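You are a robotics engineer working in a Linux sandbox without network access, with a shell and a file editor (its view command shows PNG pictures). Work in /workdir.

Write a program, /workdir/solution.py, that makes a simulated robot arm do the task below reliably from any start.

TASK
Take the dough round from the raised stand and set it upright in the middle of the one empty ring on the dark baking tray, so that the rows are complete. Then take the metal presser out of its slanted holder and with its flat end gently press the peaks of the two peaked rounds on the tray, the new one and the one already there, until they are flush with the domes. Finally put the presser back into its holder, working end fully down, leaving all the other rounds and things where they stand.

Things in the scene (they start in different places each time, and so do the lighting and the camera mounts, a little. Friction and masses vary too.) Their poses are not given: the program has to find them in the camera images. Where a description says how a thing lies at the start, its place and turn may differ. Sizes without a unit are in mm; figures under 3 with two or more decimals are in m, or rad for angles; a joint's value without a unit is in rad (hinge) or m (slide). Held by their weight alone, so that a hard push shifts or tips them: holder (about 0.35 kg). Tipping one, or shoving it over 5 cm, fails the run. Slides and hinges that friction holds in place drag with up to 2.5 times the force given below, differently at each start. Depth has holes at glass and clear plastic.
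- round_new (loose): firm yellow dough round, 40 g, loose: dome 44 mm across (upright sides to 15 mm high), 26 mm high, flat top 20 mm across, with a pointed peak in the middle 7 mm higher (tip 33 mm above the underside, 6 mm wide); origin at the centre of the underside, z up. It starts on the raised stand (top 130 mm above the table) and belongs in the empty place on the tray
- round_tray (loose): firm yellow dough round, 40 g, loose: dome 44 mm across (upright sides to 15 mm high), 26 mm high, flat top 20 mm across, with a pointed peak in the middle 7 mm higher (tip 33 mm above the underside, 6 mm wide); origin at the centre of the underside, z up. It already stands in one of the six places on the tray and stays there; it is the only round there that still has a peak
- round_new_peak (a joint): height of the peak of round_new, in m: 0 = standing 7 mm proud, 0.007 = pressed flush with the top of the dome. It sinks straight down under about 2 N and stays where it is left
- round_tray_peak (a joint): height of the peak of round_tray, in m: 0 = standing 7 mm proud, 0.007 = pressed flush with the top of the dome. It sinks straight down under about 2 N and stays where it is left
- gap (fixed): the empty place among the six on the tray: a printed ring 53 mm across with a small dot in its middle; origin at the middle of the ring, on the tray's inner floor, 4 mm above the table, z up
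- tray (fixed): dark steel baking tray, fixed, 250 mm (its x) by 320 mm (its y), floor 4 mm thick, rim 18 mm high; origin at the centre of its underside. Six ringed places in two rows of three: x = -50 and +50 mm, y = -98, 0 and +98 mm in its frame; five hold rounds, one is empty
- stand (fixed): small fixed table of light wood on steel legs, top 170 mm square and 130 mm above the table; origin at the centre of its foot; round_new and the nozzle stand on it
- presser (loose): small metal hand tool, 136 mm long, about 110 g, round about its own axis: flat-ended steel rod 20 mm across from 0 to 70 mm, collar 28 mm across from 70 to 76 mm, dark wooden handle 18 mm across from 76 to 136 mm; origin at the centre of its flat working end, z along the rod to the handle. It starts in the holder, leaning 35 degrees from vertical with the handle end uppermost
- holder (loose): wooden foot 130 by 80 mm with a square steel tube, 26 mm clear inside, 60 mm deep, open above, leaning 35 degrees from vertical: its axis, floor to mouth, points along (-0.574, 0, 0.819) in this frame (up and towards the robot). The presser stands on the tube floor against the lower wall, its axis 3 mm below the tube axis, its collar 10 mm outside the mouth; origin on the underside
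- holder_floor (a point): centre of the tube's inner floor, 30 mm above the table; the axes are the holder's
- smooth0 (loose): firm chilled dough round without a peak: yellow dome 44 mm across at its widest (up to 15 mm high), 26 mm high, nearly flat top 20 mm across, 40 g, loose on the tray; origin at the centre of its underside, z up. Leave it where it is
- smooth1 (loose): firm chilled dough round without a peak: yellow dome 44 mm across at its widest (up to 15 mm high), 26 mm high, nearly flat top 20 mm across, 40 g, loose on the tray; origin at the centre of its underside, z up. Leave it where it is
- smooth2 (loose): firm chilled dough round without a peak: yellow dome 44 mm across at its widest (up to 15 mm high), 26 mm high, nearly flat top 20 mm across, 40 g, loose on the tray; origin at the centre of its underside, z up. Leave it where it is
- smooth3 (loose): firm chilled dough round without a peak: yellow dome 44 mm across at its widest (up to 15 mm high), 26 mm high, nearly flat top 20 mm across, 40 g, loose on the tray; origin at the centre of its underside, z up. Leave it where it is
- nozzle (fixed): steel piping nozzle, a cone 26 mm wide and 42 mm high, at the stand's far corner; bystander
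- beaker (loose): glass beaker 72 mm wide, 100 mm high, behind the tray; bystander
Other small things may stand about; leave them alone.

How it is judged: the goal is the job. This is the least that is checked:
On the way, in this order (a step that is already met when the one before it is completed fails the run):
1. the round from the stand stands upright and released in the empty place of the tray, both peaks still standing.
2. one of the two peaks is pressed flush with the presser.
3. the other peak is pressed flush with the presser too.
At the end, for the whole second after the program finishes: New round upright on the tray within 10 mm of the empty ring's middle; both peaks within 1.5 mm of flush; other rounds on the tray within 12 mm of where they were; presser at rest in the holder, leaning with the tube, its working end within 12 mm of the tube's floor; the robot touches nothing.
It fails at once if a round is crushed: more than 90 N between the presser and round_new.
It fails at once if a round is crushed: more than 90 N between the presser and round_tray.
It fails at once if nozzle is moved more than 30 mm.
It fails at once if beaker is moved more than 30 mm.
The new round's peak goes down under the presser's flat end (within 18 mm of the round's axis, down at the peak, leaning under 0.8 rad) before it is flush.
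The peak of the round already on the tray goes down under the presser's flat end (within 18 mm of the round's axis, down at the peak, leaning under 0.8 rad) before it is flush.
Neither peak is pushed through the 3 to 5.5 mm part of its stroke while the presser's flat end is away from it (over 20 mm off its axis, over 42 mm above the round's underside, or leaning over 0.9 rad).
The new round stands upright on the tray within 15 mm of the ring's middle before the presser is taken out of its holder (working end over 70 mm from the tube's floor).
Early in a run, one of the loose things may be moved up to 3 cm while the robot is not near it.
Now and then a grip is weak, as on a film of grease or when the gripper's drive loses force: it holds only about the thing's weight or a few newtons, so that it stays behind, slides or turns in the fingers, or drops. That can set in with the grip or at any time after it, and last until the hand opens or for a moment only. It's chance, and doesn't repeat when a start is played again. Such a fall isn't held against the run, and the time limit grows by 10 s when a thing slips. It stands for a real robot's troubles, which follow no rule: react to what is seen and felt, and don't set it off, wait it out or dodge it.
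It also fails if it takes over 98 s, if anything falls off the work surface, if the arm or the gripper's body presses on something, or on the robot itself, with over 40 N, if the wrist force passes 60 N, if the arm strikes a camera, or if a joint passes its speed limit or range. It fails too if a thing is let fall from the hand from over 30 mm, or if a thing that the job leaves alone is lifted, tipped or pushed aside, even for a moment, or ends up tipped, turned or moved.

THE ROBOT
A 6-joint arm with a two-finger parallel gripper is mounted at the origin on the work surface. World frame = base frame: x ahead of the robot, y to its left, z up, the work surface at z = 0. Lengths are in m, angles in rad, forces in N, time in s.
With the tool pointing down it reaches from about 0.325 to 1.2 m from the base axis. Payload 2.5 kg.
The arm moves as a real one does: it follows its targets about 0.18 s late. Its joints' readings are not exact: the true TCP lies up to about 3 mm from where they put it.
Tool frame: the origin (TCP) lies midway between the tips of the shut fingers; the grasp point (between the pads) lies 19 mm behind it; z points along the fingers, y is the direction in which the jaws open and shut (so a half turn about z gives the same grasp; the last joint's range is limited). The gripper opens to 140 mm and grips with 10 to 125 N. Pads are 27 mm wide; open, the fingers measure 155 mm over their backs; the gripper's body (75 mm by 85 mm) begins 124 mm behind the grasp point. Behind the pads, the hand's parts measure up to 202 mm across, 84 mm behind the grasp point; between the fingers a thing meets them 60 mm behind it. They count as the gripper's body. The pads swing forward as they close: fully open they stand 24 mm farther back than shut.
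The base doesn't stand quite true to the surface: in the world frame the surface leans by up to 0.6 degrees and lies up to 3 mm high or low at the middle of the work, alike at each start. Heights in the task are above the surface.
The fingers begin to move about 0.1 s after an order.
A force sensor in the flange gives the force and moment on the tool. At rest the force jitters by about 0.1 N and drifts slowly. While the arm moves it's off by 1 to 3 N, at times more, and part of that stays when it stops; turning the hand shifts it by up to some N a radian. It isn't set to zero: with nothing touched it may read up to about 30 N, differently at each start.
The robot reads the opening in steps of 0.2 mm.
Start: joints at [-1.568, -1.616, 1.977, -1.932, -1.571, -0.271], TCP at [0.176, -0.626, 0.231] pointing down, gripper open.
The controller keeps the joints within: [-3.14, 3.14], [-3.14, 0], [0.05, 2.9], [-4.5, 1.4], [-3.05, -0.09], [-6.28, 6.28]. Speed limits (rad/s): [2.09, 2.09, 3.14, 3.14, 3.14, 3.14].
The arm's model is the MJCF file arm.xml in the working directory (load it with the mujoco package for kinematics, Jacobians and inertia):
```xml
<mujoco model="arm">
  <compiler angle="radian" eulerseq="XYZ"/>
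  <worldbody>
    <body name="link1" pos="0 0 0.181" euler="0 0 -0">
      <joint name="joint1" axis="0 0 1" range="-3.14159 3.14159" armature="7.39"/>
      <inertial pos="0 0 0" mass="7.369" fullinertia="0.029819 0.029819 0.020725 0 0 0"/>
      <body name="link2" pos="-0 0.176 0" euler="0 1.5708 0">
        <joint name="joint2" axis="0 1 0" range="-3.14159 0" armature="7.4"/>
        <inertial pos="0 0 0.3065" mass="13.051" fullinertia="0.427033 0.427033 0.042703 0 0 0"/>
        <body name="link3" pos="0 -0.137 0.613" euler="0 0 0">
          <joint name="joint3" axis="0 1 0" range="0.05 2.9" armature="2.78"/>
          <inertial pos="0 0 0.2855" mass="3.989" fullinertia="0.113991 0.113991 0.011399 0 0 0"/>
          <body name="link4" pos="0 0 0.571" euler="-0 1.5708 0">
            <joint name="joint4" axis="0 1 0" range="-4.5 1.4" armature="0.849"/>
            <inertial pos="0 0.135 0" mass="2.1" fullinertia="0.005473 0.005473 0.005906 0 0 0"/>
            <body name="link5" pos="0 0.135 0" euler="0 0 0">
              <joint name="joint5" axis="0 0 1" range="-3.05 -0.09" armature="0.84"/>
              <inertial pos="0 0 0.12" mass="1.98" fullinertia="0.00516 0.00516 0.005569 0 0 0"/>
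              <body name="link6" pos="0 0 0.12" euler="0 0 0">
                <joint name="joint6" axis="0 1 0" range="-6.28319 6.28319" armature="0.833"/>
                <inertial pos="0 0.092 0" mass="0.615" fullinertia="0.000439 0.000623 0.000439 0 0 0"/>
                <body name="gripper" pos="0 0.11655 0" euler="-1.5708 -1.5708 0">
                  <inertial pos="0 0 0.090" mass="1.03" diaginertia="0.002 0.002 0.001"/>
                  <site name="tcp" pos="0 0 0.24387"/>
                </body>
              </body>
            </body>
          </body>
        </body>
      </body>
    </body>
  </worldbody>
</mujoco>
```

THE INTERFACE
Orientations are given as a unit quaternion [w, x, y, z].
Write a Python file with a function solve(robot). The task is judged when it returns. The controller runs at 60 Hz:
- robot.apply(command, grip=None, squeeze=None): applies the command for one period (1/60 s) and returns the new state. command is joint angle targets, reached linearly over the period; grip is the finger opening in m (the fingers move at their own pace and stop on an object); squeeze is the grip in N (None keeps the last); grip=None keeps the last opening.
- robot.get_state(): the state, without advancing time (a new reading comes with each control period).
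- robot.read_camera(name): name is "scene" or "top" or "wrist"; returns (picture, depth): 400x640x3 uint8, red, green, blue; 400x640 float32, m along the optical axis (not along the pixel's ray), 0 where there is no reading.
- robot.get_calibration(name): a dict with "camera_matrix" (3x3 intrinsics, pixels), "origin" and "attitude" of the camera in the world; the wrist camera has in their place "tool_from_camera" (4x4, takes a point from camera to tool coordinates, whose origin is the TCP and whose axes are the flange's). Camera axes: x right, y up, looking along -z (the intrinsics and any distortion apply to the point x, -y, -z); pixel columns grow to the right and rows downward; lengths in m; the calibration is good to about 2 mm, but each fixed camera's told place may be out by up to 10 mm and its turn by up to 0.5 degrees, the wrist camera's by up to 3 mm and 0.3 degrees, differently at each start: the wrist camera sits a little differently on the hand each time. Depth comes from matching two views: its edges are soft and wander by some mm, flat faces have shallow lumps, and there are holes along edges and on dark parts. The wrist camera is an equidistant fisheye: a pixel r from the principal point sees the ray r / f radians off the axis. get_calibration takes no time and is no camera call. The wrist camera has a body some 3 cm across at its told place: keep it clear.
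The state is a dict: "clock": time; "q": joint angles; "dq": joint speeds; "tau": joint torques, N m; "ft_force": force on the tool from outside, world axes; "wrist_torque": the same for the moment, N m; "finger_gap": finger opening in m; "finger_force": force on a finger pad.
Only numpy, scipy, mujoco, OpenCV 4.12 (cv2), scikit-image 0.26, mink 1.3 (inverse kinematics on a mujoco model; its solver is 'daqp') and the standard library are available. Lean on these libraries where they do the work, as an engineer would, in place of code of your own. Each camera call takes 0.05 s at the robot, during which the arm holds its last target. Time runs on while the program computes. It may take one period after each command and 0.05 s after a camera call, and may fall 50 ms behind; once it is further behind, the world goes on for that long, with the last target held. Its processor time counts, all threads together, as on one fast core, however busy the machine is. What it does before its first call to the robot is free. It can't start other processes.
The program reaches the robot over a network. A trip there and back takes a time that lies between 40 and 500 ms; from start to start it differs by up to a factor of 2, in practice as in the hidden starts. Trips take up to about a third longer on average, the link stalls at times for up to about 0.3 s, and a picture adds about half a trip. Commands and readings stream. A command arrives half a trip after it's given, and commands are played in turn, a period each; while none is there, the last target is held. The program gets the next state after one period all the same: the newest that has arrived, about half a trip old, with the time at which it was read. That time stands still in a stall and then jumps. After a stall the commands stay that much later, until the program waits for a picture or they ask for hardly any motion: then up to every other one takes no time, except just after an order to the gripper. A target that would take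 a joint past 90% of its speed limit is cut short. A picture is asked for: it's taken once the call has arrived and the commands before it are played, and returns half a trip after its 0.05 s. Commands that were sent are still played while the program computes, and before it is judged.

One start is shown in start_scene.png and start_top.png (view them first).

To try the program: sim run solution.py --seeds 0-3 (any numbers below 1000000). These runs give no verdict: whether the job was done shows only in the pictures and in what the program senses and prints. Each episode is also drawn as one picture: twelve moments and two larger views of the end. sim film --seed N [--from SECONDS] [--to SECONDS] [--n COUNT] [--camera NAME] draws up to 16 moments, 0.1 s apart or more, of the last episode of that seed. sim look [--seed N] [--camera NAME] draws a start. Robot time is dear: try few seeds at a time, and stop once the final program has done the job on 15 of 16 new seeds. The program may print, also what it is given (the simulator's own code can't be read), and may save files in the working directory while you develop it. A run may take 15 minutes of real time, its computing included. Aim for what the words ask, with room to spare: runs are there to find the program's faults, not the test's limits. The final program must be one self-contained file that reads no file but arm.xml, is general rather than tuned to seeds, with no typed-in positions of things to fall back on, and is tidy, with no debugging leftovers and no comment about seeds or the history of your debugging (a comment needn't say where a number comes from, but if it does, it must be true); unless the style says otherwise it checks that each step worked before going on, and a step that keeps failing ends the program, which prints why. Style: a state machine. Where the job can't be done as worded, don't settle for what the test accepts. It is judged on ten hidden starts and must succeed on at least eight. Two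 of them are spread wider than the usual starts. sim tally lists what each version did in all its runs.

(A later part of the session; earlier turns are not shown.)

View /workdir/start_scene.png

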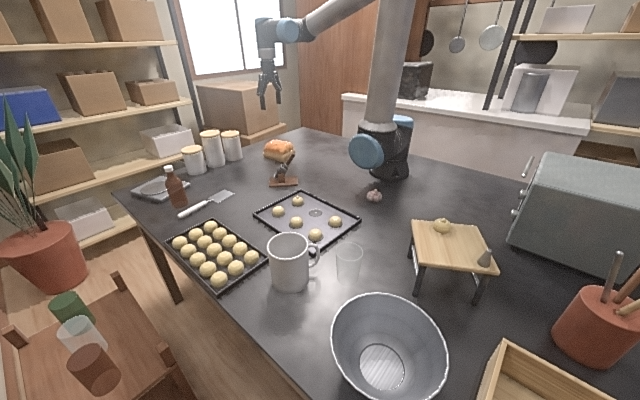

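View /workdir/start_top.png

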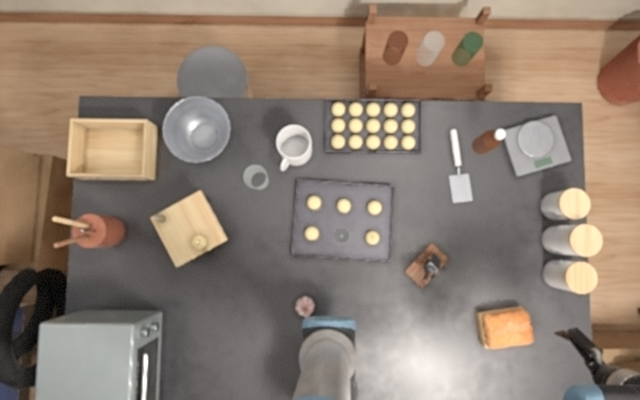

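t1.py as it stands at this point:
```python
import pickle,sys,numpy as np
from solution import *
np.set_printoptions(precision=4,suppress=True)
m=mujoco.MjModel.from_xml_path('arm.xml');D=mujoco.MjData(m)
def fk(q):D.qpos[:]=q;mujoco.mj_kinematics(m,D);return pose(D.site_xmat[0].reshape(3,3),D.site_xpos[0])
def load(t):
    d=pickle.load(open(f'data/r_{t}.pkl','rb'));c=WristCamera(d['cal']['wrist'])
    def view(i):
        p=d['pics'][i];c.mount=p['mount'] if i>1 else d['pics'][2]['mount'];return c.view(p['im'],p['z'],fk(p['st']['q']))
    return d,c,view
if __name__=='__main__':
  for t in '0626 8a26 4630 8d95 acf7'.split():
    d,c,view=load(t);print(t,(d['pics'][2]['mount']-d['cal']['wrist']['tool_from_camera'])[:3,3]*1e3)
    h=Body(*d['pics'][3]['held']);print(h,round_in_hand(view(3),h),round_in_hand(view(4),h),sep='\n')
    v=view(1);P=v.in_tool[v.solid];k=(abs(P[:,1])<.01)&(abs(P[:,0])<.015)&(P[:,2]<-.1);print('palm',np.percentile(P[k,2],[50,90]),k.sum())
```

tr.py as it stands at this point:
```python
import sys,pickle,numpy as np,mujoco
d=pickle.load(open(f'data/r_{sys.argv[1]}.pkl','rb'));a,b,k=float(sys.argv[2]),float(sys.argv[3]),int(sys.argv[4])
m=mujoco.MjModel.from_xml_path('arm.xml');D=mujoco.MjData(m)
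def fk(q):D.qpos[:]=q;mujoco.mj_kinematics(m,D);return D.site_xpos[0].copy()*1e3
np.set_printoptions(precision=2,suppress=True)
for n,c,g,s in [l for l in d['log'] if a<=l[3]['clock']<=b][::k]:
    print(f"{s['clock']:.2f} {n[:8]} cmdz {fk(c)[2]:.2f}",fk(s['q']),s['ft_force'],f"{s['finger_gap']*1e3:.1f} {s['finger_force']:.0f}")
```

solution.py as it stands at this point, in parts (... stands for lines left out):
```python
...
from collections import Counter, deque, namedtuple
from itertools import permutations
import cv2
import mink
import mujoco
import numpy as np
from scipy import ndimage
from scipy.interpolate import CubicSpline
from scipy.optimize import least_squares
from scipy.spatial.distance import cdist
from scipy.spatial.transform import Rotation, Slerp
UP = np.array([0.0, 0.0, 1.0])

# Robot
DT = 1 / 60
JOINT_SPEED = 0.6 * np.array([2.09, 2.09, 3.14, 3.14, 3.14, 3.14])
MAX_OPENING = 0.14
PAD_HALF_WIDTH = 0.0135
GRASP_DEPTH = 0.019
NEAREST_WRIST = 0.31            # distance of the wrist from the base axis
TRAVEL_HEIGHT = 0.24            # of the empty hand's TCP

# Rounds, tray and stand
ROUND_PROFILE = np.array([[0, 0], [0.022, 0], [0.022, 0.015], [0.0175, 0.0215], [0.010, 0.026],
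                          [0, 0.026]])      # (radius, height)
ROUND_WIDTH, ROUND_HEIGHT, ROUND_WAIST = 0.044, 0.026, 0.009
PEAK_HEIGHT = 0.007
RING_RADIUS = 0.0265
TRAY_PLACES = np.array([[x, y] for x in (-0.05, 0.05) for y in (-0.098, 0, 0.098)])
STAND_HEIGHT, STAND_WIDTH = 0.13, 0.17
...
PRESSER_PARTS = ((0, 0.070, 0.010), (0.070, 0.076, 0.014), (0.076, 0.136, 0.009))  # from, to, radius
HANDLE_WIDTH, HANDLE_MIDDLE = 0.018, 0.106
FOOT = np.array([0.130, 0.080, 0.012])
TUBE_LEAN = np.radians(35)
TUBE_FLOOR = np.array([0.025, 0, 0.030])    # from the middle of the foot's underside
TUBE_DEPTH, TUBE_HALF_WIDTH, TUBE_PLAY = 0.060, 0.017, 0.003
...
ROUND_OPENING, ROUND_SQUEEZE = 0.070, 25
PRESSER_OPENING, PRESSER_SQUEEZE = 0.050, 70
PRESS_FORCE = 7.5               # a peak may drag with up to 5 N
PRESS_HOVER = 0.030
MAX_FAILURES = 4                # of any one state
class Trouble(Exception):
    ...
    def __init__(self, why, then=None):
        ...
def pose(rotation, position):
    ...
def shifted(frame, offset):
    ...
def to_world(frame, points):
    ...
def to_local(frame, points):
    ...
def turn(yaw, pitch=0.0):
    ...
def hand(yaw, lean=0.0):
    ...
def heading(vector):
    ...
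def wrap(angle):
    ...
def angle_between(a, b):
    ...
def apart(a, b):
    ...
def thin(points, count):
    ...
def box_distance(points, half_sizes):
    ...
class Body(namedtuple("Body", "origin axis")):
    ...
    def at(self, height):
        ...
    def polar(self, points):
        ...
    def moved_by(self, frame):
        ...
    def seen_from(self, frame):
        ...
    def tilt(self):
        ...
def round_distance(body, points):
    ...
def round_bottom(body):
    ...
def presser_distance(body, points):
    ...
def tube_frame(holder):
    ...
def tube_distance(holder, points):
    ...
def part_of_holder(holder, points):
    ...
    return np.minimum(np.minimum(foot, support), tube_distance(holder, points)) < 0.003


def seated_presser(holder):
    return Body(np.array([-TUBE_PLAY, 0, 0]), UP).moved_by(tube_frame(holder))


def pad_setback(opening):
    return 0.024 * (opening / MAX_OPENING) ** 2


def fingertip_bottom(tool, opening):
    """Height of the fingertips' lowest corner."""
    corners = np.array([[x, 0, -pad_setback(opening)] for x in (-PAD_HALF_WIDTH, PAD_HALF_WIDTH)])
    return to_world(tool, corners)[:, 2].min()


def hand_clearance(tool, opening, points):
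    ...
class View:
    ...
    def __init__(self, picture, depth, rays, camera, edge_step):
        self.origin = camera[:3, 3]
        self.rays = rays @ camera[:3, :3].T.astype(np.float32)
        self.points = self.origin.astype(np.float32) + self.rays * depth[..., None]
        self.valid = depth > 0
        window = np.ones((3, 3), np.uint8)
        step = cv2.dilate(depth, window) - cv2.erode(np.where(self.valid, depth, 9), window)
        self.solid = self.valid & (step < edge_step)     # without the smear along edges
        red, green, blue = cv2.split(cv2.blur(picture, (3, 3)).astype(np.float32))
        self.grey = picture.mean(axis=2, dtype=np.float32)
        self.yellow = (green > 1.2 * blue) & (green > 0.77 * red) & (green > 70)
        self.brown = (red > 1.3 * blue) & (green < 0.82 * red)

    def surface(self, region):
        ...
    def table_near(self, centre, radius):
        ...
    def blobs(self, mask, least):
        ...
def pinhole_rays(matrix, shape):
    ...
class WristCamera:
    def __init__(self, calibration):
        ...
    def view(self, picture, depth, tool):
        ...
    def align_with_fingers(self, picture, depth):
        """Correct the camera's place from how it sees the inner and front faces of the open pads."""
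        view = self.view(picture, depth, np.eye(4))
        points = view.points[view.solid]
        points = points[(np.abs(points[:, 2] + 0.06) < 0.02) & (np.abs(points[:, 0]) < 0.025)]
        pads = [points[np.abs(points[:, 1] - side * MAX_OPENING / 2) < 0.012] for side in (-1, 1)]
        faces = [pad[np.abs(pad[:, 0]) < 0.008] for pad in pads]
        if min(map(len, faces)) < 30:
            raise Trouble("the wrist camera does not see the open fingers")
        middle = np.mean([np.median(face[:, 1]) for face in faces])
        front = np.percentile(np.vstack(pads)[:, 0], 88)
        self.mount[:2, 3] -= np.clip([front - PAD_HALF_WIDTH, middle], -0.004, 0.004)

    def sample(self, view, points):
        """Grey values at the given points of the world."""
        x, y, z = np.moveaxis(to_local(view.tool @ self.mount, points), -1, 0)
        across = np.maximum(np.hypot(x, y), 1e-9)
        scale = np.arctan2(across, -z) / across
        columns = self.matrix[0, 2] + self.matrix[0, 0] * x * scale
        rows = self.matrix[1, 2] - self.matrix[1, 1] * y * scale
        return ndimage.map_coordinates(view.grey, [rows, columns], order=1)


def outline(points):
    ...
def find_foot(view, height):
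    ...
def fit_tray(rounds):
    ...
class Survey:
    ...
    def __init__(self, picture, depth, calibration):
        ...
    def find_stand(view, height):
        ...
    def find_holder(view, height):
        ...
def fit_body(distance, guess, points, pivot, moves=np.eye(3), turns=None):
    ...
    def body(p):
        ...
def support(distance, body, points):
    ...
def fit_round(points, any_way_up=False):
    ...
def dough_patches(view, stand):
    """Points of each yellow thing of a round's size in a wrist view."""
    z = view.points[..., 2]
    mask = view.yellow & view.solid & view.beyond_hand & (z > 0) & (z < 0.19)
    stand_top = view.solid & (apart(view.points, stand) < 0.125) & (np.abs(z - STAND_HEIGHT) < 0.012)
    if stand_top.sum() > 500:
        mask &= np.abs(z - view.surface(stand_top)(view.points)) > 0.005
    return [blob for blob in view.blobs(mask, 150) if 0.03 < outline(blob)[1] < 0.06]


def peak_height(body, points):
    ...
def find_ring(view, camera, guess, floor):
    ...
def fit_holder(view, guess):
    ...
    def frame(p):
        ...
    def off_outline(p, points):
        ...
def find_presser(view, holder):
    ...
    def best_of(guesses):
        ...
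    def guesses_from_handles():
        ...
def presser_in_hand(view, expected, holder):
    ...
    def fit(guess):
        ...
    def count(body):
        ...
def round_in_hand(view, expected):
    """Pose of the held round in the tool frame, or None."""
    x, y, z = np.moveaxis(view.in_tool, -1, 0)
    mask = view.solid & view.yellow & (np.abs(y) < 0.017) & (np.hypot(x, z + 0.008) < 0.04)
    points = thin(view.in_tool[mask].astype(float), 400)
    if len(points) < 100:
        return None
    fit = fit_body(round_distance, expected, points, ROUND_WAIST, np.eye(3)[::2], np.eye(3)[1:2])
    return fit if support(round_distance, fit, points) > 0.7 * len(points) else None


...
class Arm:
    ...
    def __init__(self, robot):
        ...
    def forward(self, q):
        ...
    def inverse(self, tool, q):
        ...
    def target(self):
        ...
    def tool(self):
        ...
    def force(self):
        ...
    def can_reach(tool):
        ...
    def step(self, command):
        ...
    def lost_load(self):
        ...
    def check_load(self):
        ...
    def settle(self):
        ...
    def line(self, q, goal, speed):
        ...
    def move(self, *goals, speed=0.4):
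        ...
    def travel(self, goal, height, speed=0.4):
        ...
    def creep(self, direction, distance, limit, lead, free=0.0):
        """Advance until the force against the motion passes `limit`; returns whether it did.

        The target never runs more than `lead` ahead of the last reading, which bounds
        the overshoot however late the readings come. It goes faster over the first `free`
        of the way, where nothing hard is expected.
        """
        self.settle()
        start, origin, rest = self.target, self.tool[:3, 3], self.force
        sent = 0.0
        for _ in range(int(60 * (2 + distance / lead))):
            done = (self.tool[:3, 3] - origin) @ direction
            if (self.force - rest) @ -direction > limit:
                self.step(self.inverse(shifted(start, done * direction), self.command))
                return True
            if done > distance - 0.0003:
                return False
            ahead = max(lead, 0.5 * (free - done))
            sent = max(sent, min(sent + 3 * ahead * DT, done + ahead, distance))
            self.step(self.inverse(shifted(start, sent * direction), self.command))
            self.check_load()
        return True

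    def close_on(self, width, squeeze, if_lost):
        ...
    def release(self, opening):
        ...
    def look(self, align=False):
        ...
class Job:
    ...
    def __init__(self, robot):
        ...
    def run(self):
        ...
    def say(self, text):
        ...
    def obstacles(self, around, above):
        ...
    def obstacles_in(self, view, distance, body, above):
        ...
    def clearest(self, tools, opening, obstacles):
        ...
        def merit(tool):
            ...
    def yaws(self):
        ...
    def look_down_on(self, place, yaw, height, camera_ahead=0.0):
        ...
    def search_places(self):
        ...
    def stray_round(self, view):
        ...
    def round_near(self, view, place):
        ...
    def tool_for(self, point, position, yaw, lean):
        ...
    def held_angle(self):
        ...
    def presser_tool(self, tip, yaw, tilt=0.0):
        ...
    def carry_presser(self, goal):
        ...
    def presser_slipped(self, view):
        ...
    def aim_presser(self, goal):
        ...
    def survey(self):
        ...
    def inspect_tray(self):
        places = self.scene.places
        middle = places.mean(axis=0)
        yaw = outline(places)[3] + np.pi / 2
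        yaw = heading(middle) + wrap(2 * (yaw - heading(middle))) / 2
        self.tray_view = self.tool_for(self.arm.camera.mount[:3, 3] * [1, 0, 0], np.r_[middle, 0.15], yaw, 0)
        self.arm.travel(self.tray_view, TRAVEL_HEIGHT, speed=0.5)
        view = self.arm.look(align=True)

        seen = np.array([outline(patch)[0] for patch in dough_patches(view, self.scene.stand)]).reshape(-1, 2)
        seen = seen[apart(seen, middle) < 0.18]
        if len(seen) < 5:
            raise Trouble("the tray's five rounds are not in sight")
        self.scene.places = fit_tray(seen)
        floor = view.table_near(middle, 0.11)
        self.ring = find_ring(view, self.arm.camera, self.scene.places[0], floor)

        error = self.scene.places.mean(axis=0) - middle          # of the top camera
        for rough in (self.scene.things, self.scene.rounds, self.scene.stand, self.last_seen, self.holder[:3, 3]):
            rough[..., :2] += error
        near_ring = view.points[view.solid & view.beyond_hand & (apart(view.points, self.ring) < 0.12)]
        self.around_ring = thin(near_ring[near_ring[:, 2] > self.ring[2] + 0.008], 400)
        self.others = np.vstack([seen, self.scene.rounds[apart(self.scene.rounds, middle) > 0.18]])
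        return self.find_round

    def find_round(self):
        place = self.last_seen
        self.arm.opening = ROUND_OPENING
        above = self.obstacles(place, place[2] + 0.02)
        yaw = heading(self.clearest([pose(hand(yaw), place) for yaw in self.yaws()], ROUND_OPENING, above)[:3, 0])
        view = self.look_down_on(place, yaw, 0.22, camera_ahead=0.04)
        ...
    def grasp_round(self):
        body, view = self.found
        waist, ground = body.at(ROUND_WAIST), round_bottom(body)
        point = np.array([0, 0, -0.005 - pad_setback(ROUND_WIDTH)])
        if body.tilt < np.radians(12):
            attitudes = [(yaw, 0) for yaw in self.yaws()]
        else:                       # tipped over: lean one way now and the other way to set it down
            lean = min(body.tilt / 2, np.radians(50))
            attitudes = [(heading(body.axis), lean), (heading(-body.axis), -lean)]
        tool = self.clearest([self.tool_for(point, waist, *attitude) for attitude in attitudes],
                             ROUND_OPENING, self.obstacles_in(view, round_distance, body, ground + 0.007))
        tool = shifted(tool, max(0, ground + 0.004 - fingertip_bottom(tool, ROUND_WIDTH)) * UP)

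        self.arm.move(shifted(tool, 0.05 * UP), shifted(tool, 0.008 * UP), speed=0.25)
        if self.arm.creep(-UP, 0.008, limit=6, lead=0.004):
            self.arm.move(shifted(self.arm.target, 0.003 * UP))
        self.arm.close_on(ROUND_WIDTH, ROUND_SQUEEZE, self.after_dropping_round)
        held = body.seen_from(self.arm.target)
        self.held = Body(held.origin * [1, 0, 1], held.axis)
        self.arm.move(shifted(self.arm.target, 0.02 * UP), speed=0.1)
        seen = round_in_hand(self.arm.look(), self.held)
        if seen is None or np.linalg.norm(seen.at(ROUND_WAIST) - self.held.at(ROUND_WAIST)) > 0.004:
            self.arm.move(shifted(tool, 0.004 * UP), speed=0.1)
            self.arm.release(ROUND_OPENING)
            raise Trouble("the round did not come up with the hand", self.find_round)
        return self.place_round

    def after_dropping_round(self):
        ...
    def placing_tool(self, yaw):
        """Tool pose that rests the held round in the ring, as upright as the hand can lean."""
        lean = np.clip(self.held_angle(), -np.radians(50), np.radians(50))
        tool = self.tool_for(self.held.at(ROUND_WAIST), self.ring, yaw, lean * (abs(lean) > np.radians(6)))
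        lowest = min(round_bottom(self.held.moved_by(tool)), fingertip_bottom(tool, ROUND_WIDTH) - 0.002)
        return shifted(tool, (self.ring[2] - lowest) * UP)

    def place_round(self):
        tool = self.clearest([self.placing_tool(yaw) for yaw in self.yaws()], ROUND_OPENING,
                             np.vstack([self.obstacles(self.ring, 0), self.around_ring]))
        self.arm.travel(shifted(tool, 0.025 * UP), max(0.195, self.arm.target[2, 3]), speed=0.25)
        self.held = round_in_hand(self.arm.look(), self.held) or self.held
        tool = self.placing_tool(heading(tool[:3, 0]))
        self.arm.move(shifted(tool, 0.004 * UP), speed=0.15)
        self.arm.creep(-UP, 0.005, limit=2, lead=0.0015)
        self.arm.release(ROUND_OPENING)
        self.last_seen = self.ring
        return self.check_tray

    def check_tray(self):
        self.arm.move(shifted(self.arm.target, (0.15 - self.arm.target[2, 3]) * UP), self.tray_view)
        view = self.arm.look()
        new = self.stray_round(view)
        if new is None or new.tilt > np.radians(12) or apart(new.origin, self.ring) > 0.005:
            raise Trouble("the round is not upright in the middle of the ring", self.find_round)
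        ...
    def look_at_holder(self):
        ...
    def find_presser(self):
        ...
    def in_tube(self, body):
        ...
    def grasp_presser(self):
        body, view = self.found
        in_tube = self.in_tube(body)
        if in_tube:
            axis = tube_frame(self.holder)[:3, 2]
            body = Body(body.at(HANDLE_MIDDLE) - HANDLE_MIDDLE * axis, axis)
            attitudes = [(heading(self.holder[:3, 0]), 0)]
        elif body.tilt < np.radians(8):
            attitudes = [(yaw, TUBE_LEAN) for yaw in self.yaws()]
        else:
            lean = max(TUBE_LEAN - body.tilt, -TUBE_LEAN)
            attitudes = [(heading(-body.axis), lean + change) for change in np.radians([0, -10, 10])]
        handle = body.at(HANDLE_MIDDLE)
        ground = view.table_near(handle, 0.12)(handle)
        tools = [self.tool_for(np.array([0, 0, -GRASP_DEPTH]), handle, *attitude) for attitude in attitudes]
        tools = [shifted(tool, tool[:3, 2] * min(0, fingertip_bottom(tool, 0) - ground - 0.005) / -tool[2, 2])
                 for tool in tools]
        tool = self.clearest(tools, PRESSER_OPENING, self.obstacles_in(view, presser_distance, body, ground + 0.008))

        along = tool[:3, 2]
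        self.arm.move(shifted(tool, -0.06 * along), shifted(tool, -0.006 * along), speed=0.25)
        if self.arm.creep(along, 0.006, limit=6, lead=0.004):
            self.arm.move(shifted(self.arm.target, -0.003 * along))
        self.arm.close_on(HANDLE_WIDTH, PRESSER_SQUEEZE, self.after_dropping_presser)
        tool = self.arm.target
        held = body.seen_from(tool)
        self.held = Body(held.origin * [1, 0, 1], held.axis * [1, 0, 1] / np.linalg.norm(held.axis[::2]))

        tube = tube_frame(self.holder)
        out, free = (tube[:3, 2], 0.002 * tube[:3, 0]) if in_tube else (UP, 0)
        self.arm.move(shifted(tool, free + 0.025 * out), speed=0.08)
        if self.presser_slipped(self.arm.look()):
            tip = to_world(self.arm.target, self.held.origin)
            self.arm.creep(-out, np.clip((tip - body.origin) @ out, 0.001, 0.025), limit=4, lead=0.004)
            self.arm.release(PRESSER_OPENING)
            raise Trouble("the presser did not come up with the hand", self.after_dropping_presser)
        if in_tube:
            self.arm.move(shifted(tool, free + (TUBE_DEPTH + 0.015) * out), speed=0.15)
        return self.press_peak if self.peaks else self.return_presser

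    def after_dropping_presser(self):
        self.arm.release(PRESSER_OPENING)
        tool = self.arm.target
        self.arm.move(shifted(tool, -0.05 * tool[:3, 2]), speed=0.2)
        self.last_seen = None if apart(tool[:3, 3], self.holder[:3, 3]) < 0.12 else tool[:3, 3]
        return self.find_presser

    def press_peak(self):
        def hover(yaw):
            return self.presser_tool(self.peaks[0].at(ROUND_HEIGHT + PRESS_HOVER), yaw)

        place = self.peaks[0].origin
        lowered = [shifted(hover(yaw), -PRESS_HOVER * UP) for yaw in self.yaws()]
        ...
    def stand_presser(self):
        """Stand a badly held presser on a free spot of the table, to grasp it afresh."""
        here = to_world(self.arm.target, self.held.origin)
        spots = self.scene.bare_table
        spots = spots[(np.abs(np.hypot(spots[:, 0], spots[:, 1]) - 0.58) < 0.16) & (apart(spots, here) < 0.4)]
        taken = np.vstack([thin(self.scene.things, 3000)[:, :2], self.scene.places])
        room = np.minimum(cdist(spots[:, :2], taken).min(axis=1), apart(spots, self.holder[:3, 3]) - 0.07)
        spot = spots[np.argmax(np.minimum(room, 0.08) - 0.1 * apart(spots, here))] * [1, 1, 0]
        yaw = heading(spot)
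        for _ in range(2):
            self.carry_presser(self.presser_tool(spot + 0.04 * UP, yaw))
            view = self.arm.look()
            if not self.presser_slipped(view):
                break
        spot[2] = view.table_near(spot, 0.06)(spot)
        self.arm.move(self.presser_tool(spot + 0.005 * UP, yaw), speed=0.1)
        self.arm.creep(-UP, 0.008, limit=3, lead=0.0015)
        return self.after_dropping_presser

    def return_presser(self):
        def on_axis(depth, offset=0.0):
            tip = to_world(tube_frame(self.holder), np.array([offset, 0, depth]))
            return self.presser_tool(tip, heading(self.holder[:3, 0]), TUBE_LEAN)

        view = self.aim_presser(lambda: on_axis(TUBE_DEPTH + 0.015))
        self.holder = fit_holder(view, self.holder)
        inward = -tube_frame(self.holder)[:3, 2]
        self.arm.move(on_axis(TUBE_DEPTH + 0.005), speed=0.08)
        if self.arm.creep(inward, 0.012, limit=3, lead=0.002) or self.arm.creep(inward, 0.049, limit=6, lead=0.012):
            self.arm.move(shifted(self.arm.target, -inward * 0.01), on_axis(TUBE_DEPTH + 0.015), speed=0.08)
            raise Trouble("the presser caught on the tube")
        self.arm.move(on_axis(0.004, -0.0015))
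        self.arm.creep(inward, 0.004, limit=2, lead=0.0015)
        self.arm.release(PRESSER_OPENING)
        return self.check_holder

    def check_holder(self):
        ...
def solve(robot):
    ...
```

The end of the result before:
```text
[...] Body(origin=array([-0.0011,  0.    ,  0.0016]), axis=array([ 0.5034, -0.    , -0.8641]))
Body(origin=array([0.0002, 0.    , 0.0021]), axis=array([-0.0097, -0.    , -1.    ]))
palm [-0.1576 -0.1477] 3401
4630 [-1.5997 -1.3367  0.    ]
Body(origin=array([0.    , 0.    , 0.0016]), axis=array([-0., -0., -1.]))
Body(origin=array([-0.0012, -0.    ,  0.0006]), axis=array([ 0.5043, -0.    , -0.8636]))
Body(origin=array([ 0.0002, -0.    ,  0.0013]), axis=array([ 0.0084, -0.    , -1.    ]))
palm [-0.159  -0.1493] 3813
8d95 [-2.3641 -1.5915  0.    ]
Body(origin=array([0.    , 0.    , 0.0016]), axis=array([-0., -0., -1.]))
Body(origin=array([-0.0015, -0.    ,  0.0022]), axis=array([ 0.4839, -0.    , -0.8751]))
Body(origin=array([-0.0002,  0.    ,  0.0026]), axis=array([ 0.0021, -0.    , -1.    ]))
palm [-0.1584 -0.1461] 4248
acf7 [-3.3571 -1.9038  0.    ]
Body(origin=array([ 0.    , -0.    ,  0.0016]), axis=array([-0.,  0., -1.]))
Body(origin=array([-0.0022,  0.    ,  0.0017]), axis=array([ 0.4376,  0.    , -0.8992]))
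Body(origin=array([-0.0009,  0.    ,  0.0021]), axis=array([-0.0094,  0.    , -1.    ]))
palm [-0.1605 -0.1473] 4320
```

```bash
cd /workdir; cat > t2.py <<'E'
from t1 import *
from scipy.spatial import cKDTree
import glob
C=[]
for t in '0626 8a26 4630 8d95 acf7'.split():
    d,c,view=load(t);v=view(1);C.append((t,v))
for f in sorted(glob.glob('data/c0_*')):
    d=pickle.load(open(f,'rb'));c=WristCamera(d['wrist'][2]);c.align_with_fingers(*d['wrist'][:2]);C.append((f[-8:-4],c.view(*d['wrist'][:2],np.eye(4))))
def pts(v):
    P=v.in_tool[v.solid].astype(float);return P[(P[:,2]<-.03)&(abs(P[:,1])<.11)&(abs(P[:,0])<.04)&(P[:,2]>-.17)]
R=pts(C[0][1]);T=cKDTree(R);_,nn=T.query(R,25);N=np.linalg.svd(R[nn]-R[nn].mean(1,keepdims=True),full_matrices=False)[2][:,2]
I=np.full((900,1500,3),255,'u1')
for t,v in C:
    P=pts(v)[::3];o=np.zeros(3)
    for _ in range(20):
        dd,i=T.query(P+o);k=dd<.003;o-=np.linalg.lstsq(N[i[k]],((P[k]+o-R[i[k]])*N[i[k]]).sum(1),rcond=None)[0]
    P=pts(v);y=abs(P[:,1])
    k=(y>.03)&(y<.06)&(P[:,0]<.014)&(P[:,2]>-.15)&(P[:,2]<-.095)&(abs(P[:,2]+.094+(.072-y)*1.17)<.02)
    w=P[k,2]-y[k]*1.167
    gap=[np.median(P[(abs(P[:,2]+.06)<.02)&(abs(P[:,0])<.008)&(abs(P[:,1]-s*.07)<.012),1]) for s in(-1,1)]
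    print(t,-o*1e3,np.percentile(w,[5,25,50,75,95])*1e3,np.diff(gap)*1e3)
for p,n in zip(R,N):cv2.circle(I,(int(750+p[1]*6500),int(-p[2]*6500-200)),1,[int(abs(a)*255) for a in n],-1)
cv2.imwrite('m.png',I)
E
python t2.py; python tr.py 8d95 9.6 10.2 2;python tr.py 8a26 10.5 11 2
```

View /workdir/m.png

```text
0626 [-0. -0. -0.] [-194.8277 -194.3687 -190.5237 -183.8019 -178.9114] [139.2242]
8a26 [-0.1424 -0.0664  0.8614] [-193.9486 -193.3769 -190.1472 -183.2043 -177.874 ] [139.9122]
4630 [-0.1383  0.184  -0.6152] [-195.7094 -195.0372 -190.8691 -184.2792 -179.3732] [140.4618]
8d95 [-0.0571 -0.1398  2.0065] [-192.2339 -191.5836 -189.8861 -182.3801 -176.3164] [140.0487]
acf7 [0.0415 0.1472 1.4066] [-193.1483 -192.6845 -191.6158 -183.8513 -177.2069] [141.0635]
6039 [0.0959 0.106  0.0131] [-194.9086 -194.375  -190.4981 -183.8605 -179.0719] [139.5054]
6613 [-0.131   0.0008  0.8546] [-193.9356 -193.379  -190.1181 -182.9946 -177.7727] [139.9265]
7139 [-0.0896  0.1454 -0.2611] [-195.1312 -194.628  -190.6599 -184.1803 -179.2664] [140.1767]
9.60 grasp_ro cmdz 128.88 [418.17 385.63 128.9 ] [-6.6  -1.32 -3.08] 70.0 0
9.63 grasp_ro cmdz 128.88 [418.18 385.62 128.9 ] [-6.52 -0.97 -2.85] 70.0 0
9.68 grasp_ro cmdz 128.88 [418.17 385.62 128.87] [-6.49 -1.32 -2.84] 70.0 0
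9.69 grasp_ro cmdz 128.88 [418.17 385.64 128.89] [-6.21 -1.5  -2.75] 69.2 0
9.72 grasp_ro cmdz 128.88 [418.18 385.63 128.89] [-6.59 -1.26 -3.33] 62.1 0
9.77 grasp_ro cmdz 128.88 [418.16 385.69 128.88] [-20.19  16.45  19.05] 51.9 13
9.81 grasp_ro cmdz 128.88 [418.5  386.62 129.63] [-19.11   9.58  24.2 ] 42.1 30
9.84 grasp_ro cmdz 128.88 [418.62 386.64 129.82] [-11.38   6.09   9.4 ] 42.1 27
9.88 grasp_ro cmdz 128.88 [418.62 386.62 129.82] [-11.41   6.54   9.01] 42.1 26
9.91 grasp_ro cmdz 128.88 [418.63 386.63 129.83] [-11.13   5.92   8.75] 42.1 26
9.94 grasp_ro cmdz 128.88 [418.62 386.63 129.83] [-11.22   6.23   8.93] 42.1 26
9.97 grasp_ro cmdz 128.89 [418.62 386.64 129.82] [-10.76   5.73   9.05] 42.1 26
10.00 grasp_ro cmdz 129.06 [418.64 386.63 129.83] [-11.39   5.84   8.83] 42.1 26
10.04 grasp_ro cmdz 129.63 [418.63 386.63 129.83] [-11.21   6.13   8.92] 42.1 26
10.07 grasp_ro cmdz 130.71 [418.63 386.62 129.83] [-10.99   6.04   8.85] 42.1 26
10.11 grasp_ro cmdz 132.31 [418.62 386.63 129.83] [-10.67   6.13   8.7 ] 42.1 26
10.14 grasp_ro cmdz 134.36 [418.62 386.63 129.84] [-10.64   6.27   8.72] 42.1 26
10.17 grasp_ro cmdz 136.73 [418.62 386.63 129.84] [-10.96   6.04   8.77] 42.1 26
10.20 grasp_ro cmdz 139.26 [418.63 386.64 129.84] [-11.05   6.3    8.56] 42.1 26
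10.50 grasp_ro cmdz 130.64 [438.61 333.27 130.64] [ -1.37  -1.5  -13.1 ] 70.0 0
10.53 grasp_ro cmdz 130.64 [438.62 333.27 130.66] [ -1.48  -1.68 -13.21] 70.0 0
10.57 grasp_ro cmdz 130.64 [438.61 333.27 130.65] [ -1.21  -1.54 -13.29] 70.0 0
10.60 grasp_ro cmdz 130.64 [438.61 333.27 130.65] [ -1.64  -1.53 -12.98] 70.0 0
10.63 grasp_ro cmdz 130.64 [438.61 333.28 130.65] [ -1.77  -1.59 -13.82] 64.1 0
10.67 grasp_ro cmdz 130.64 [438.61 333.27 130.63] [ -1.2   -1.47 -13.51] 56.0 0
10.69 grasp_ro cmdz 130.64 [438.62 333.28 130.65] [ -1.05  -1.63 -12.84] 49.8 0
10.72 grasp_ro cmdz 130.64 [438.64 333.28 130.67] [-4.74 -3.68  1.75] 42.2 26
10.76 grasp_ro cmdz 130.64 [438.85 333.35 130.89] [ -1.96  -1.43 -10.88] 42.2 24
10.79 grasp_ro cmdz 130.64 [438.84 333.34 130.88] [ -1.61  -1.83 -10.34] 42.2 24
10.82 grasp_ro cmdz 130.64 [438.84 333.35 130.89] [ -1.38  -1.69 -10.53] 42.2 24
10.86 grasp_ro cmdz 130.64 [438.83 333.36 130.88] [ -1.65  -1.56 -10.24] 42.2 24
10.89 grasp_ro cmdz 130.65 [438.82 333.35 130.87] [ -1.29  -1.97 -10.17] 42.2 24
10.93 grasp_ro cmdz 130.83 [438.83 333.35 130.88] [ -1.69  -1.76 -10.52] 42.2 24
10.97 grasp_ro cmdz 131.39 [438.82 333.35 130.87] [ -1.78  -1.57 -10.4 ] 42.2 24
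10.99 grasp_ro cmdz 132.47 [438.83 333.34 130.88] [ -0.98  -1.92 -10.45] 42.2 24
```

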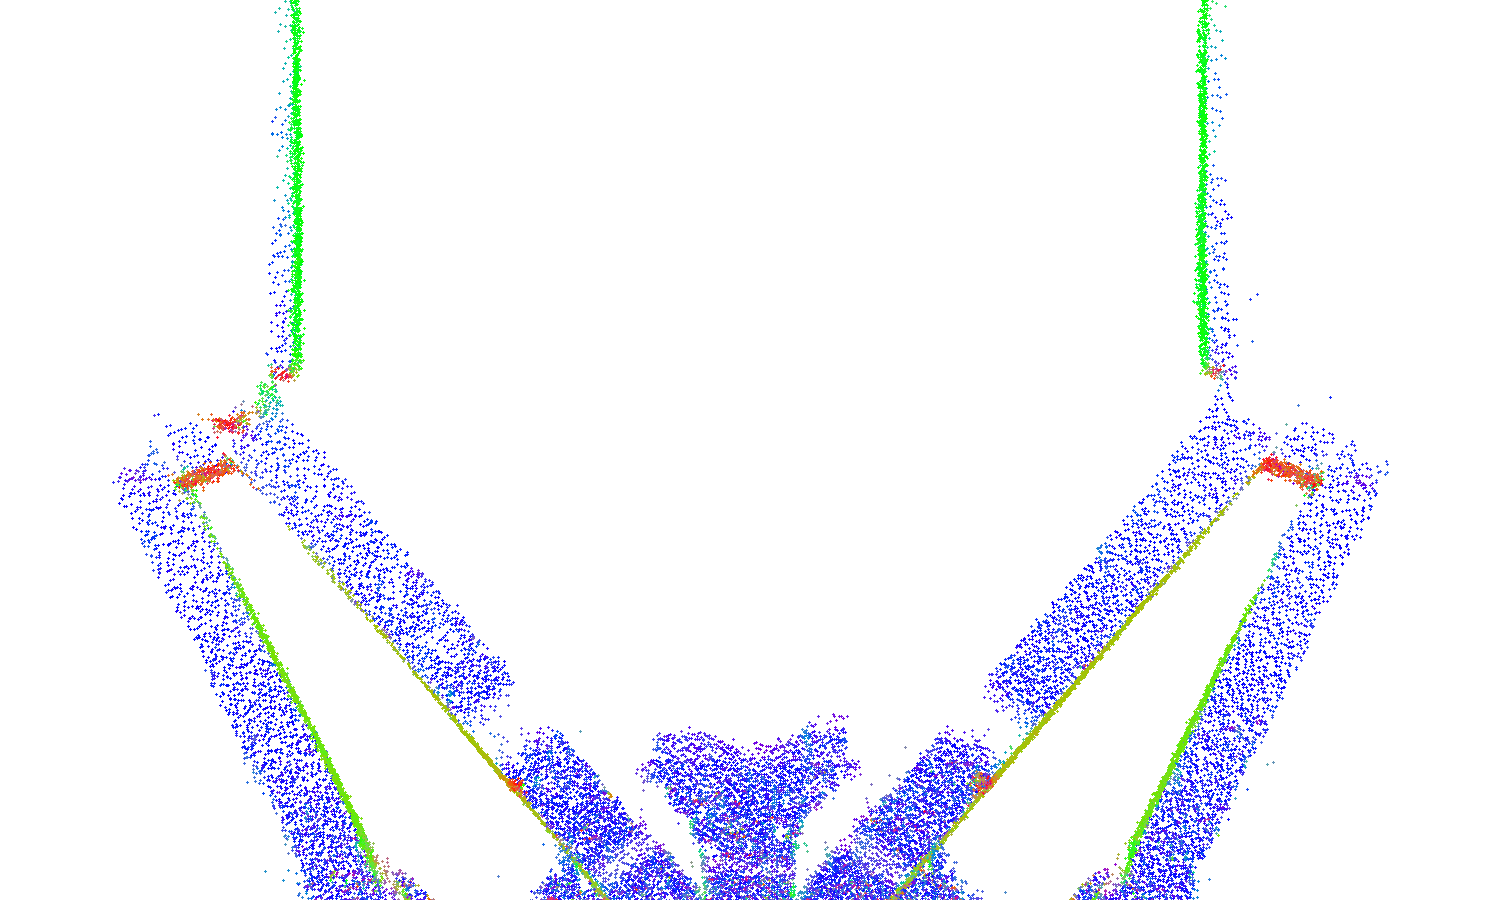

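```bash
cd /workdir; cat >> t2.py <<'E'
for t,v in C:
    P=pts(v);k=(abs(abs(P[:,1])-.083)<.003)&(abs(P[:,0]-.001)<.005)&(abs(P[:,2]+.103)<.008);print(t,k.sum(),np.median(P[k,2])*1e3)
d,c,view=load('8d95');im=d['pics'][9]['im'];print(im[110:136:2,311])
E
python t2.py | tail -22
```

```text
7139 [-0.0896  0.1454 -0.2611] [-195.1312 -194.628  -190.6599 -184.1803 -179.2664] [140.1767]
0626 402 -103.51700335741043
8a26 384 -102.35610231757164
4630 411 -103.25600206851959
8d95 430 -100.08155554533005
acf7 405 -100.65042227506638
6039 358 -103.45825180411339
6613 390 -102.41132602095604
7139 409 -103.12379896640778
[[204 183 138]
 [207 186 139]
 [218 196 149]
 [223 201 153]
 [253 234 186]
 [255 244 198]
 [255 246 203]
 [255 249 208]
 [255 252 214]
 [255 255 220]
 [255 255 223]
 [255 255 225]
 [255 255 225]]
```

```bash
cd /workdir; python - <<'E'
s=open('solution.py').read()
def rep(a,b):
    global s
    assert s.count(a)==1,a
    s=s.replace(a,b)
rep("GRASP_DEPTH = 0.019\n","""GRASP_DEPTH = 0.019
FINGERTIP = 0.002               # how far the fingers may reach past the TCP
KNUCKLE = (0.083, -0.1025)      # |y| and z of a face on the open fingers that looks at the camera
""")
rep('''def pad_setback(opening):
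    return 0.024 * (opening / MAX_OPENING) ** 2


def fingertip_bottom(tool, opening):''','''def fingertip_bottom(tool):''')
rep("[x, 0, -pad_setback(opening)]","[x, 0, FINGERTIP]")
rep("fingertip_bottom(tool, ROUND_WIDTH)) * UP","fingertip_bottom(tool)) * UP")
rep("fingertip_bottom(tool, ROUND_WIDTH) - 0.002","fingertip_bottom(tool) - 0.002")
rep("fingertip_bottom(tool, 0) - ground - 0.005","fingertip_bottom(tool) - ground - 0.003")
rep("point = np.array([0, 0, -0.005 - pad_setback(ROUND_WIDTH)])","point = np.array([0, 0, -0.004])")
rep("ground + 0.004 - fingertip","ground + 0.0035 - fingertip")
a=s.index('        """Correct the camera\'s place');b=s.index("    def sample(")
s=s[:a]+'''        """Correct the camera's place on the hand from how it sees the wide open fingers."""
        view = self.view(picture, depth, np.eye(4))
        x, y, z = view.points[view.solid].T

        def percentile(values, mask, share=50):
            if mask.sum() < 30:
                raise Trouble("the wrist camera does not see the open fingers")
            return np.percentile(values[mask], share)

        pads = (np.abs(z + 0.06) < 0.02) & (np.abs(x) < 0.025) & (np.abs(np.abs(y) - MAX_OPENING / 2) < 0.012)
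        dx = percentile(x, pads, 88) - PAD_HALF_WIDTH
        dy = np.mean([percentile(y, pads & (np.abs(x - dx) < 0.008) & (side * y > 0)) for side in (-1, 1)])
        knuckles = (np.abs(np.abs(y - dy) - KNUCKLE[0]) < 0.003) & (np.abs(x - dx - 0.001) < 0.005)
        dz = percentile(z, knuckles & (np.abs(z - KNUCKLE[1]) < 0.008)) - KNUCKLE[1]
        self.mount[:3, 3] -= np.clip([dx, dy, dz], -0.005, 0.005)

'''+s[b:]
rep("(green > 0.77 * red) & (green > 70)\n","(green > 0.77 * red) & (green > 70)\n        self.yellow |= (green > 235) & (green > blue + 12)      # in glare\n")
rep('''    mask = view.yellow & view.solid & view.beyond_hand & (z > 0) & (z < 0.19)
''','''    mask = view.solid & view.beyond_hand & (z > 0) & (z < 0.19)
''')
rep('''    return [blob for blob in view.blobs(mask, 150) if 0.03 < outline(blob)[1] < 0.06]
''','''    cloud, patches = view.points[mask], []
    for blob in view.blobs(mask & view.yellow, 150):
        centre, length, _, _ = outline(blob)
        if 0.03 < length < 0.06:    # take all of it, also what has lost its colour in glare or shade
            patch = cloud[apart(cloud, centre) < length / 2 + 0.002].astype(float)
            low, high = np.percentile(blob[:, 2], [5, 100])
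            patches.append(patch[(patch[:, 2] > max(low, high - 0.04)) & (patch[:, 2] < high + 0.009)])
    return patches
''')
rep("(np.hypot(x, z + 0.008) < 0.04)","(np.hypot(x, z + 0.008) < 0.04) & (z < 0.012)")
rep("ahead = max(lead, 0.5 * (free - done))","ahead = np.clip(0.5 * (free - done), lead, 0.012)")
rep('''        self.arm.move(shifted(tool, 0.05 * UP), shifted(tool, 0.008 * UP), speed=0.25)
        if self.arm.creep(-UP, 0.008, limit=6, lead=0.004):
            self.arm.move(shifted(self.arm.target, 0.003 * UP))
''','''        self.arm.move(shifted(tool, 0.05 * UP), tool, speed=0.18)
''')
rep('''        self.arm.move(shifted(tool, 0.004 * UP), speed=0.15)
        self.arm.creep(-UP, 0.005, limit=2, lead=0.0015)
''','''        self.arm.move(shifted(tool, 0.002 * UP), speed=0.15)
        self.arm.creep(-UP, 0.0015, limit=2, lead=0.0006)
''')
rep('''        along = tool[:3, 2]
        self.arm.move(shifted(tool, -0.06 * along), shifted(tool, -0.006 * along), speed=0.25)
        if self.arm.creep(along, 0.006, limit=6, lead=0.004):
            self.arm.move(shifted(self.arm.target, -0.003 * along))
''','''        self.arm.move(shifted(tool, -0.06 * tool[:3, 2]), tool, speed=0.18)
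''')
rep('''            tip = to_world(self.arm.target, self.held.origin)
            self.arm.creep(-out, np.clip((tip - body.origin) @ out, 0.001, 0.025), limit=4, lead=0.004)
''','''            raised = np.clip((to_world(self.arm.target, self.held.origin) - body.origin) @ out - 0.002, 0, 0.023)
            self.arm.creep(-out, raised, limit=4, lead=0.001, free=raised)
''')
rep("self.arm.creep(-UP, 0.008, limit=3, lead=0.0015)","self.arm.creep(-UP, 0.007, limit=3, lead=0.0006, free=0.005)")
rep('''        if self.arm.creep(inward, 0.012, limit=3, lead=0.002) or self.arm.creep(inward, 0.049, limit=6, lead=0.012):
''','''        entered = not self.arm.creep(inward, 0.010, limit=3, lead=0.002)
        if not entered or self.arm.creep(inward, 0.050, limit=6, lead=0.004, free=0.055):
''')
rep('''        self.arm.move(on_axis(0.004, -0.0015))
        self.arm.creep(inward, 0.004, limit=2, lead=0.0015)
''','''        self.arm.move(on_axis(0.002, -0.0015))
''')
open('solution.py','w').write(s)
E
cat > t3.py <<'E'
from t1 import *
for t in '0626 8a26 4630 8d95 acf7'.split():
    d,c,view=load(t);s=Survey(d['pics'][0]['im'],d['pics'][0]['z'],d['cal']['top'])
    c2=WristCamera(d['cal']['wrist']);c2.align_with_fingers(d['pics'][1]['im'],d['pics'][1]['z']);print(t,(c2.mount-d['cal']['wrist']['tool_from_camera'])[:3,3]*1e3,round_in_hand(view(3),Body(*d['pics'][3]['held'])))
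    for i,p in enumerate(d['pics']):
        if p['state'] in('press_peak','check_tray','find_round'):
            v=view(i);o=[]
            for q in dough_patches(v,s.stand):
                b=fit_round(q)
                if q[:,0].mean()>.7:continue
                try:o.append('None' if b is None else f"{peak_height(b,q)*1e3:.1f}/{support(round_distance,b,q)/len(q):.2f}")
                except Trouble:o.append('hid')
            print(i,p['state'],*o)
E
python t3.py
```

```text
0626 [-0.582   0.6031  1.017 ] Body(origin=array([0.0005, 0.    , 0.0018]), axis=array([-0.0282, -0.    , -0.9996]))
2 find_round 6.8/0.98 0.9/0.90 1.2/0.78 0.2/0.91 hid
5 check_tray 6.5/0.97 0.6/0.97 0.1/0.96 0.8/0.97 6.5/0.96 0.6/0.98
8 press_peak -0.2/0.97 6.9/0.97 0.2/0.98 6.4/0.96 -0.2/0.98 1.0/0.96
9 press_peak 0.4/0.97 5.6/0.98 0.3/0.96 6.6/0.97 0.1/0.97 1.0/0.95
10 press_peak 0.8/0.97 5.3/0.95 0.6/0.95 6.5/0.95 0.3/0.97 0.9/0.95
11 press_peak -0.0/0.96 3.4/0.97 0.3/0.96 6.6/0.97 -0.0/0.97 0.8/0.97
12 press_peak 0.1/0.98 3.8/0.97 0.4/0.98 6.8/0.97 -0.1/0.97 1.0/0.95
13 press_peak 0.5/0.97 -0.0/0.97 0.5/0.96 6.5/0.97 -0.3/0.96 1.1/0.94
14 press_peak 0.4/0.95 0.2/0.95 1.0/0.96 7.1/0.97 0.4/0.96 0.5/0.94
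15 press_peak 0.4/0.97 0.1/0.96 0.7/0.94 0.9/0.96 0.4/0.96 0.8/0.94
8a26 [ 0.4752 -1.837  -0.1436] Body(origin=array([0.0003, 0.    , 0.0021]), axis=array([-0.0054, -0.    , -1.    ]))
2 find_round 0.8/0.94 6.9/0.98 0.9/0.90 0.8/0.82 6.0/0.91 0.9/0.91
5 check_tray 0.6/0.98 0.5/0.97 0.5/0.95 6.5/0.96 6.7/0.96 0.7/0.98
8 press_peak 1.0/0.97 0.9/0.95 0.8/0.93 7.5/0.98 6.4/0.97 0.8/0.96
9 press_peak 1.3/0.96 0.6/0.96 1.0/0.93 1.3/0.97 6.7/0.96 0.7/0.95
10 press_peak 0.5/0.95 0.5/0.96 0.2/0.96 1.0/0.96 6.9/0.98 -0.0/0.97
11 press_peak 0.7/0.95 0.7/0.97 0.2/0.96 1.0/0.97 1.0/0.97 0.2/0.98
4630 [-1.5997 -1.3555  0.756 ] Body(origin=array([ 0.0003, -0.    ,  0.0012]), axis=array([-0.0119, -0.    , -0.9999]))
2 find_round 0.5/0.93 6.4/0.98 0.8/0.92 hid 0.2/0.90
5 check_tray 0.6/0.95 0.8/0.97 0.6/0.97 None 7.0/0.98 7.0/0.96 0.6/0.97
8 press_peak 0.6/0.97 0.3/0.95 0.9/0.90 6.9/0.97 7.1/0.98 0.3/0.95
9 press_peak 0.8/0.97 0.6/0.96 0.4/0.92 6.1/0.96 0.5/0.98 1.0/0.94
10 press_peak 0.1/0.97 0.8/0.96 0.5/0.95 0.5/0.97 7.5/0.97 0.4/0.97
11 press_peak 0.5/0.97 1.1/0.96 0.8/0.96 0.2/0.97 0.5/0.98 0.4/0.96
8d95 [-2.3641 -1.6183 -2.4185] Body(origin=array([-0.0002, -0.    ,  0.0027]), axis=array([-0.0039, -0.    , -1.    ]))
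2 find_round 1.0/0.92 5.5/0.86 1.0/0.89 6.9/0.99 1.4/0.89 1.2/0.78
5 check_tray 6.9/0.96 0.4/0.96 0.5/0.94 0.4/0.98 6.6/0.96 0.4/0.96
8 press_peak 0.6/0.96 7.0/0.96 0.5/0.92 7.0/0.97 0.3/0.97 0.8/0.95
9 press_peak 0.7/0.96 7.1/0.95 0.9/0.94 0.1/0.98 0.3/0.97 1.1/0.95
10 press_peak 0.6/0.96 6.9/0.96 0.9/0.91 -0.2/0.97 -0.1/0.97 0.8/0.95
11 press_peak 0.1/0.96 7.1/0.95 0.8/0.92 -0.0/0.99 0.2/0.97 0.6/0.94
12 press_peak 0.5/0.96 7.0/0.95 0.9/0.92 0.1/0.97 0.3/0.97 0.7/0.95
acf7 [-3.3571 -1.9476 -1.8503] Body(origin=array([-0.0009,  0.    ,  0.002 ]), axis=array([-0.0023,  0.    , -1.    ]))
2 find_round 0.5/0.86 0.7/0.89 6.9/0.99 0.7/0.92 1.1/0.87 None
5 check_tray 0.5/0.97 0.8/0.95 6.7/0.96 6.5/0.96 0.6/0.97 0.6/0.98
8 press_peak 0.8/0.97 7.3/0.95 0.4/0.96 None 0.3/0.96 6.9/0.98 0.2/0.98
9 press_peak 1.0/0.97 6.9/0.94 0.5/0.96 0.0/0.98 0.2/0.98 0.2/0.98
10 press_peak None 7.6/0.98 0.1/0.98 0.4/0.94 None -0.1/0.96 1.3/0.96
11 press_peak None 0.4/0.98 1.0/0.97 0.4/0.97 None 0.8/0.98 0.4/0.94 None None
```

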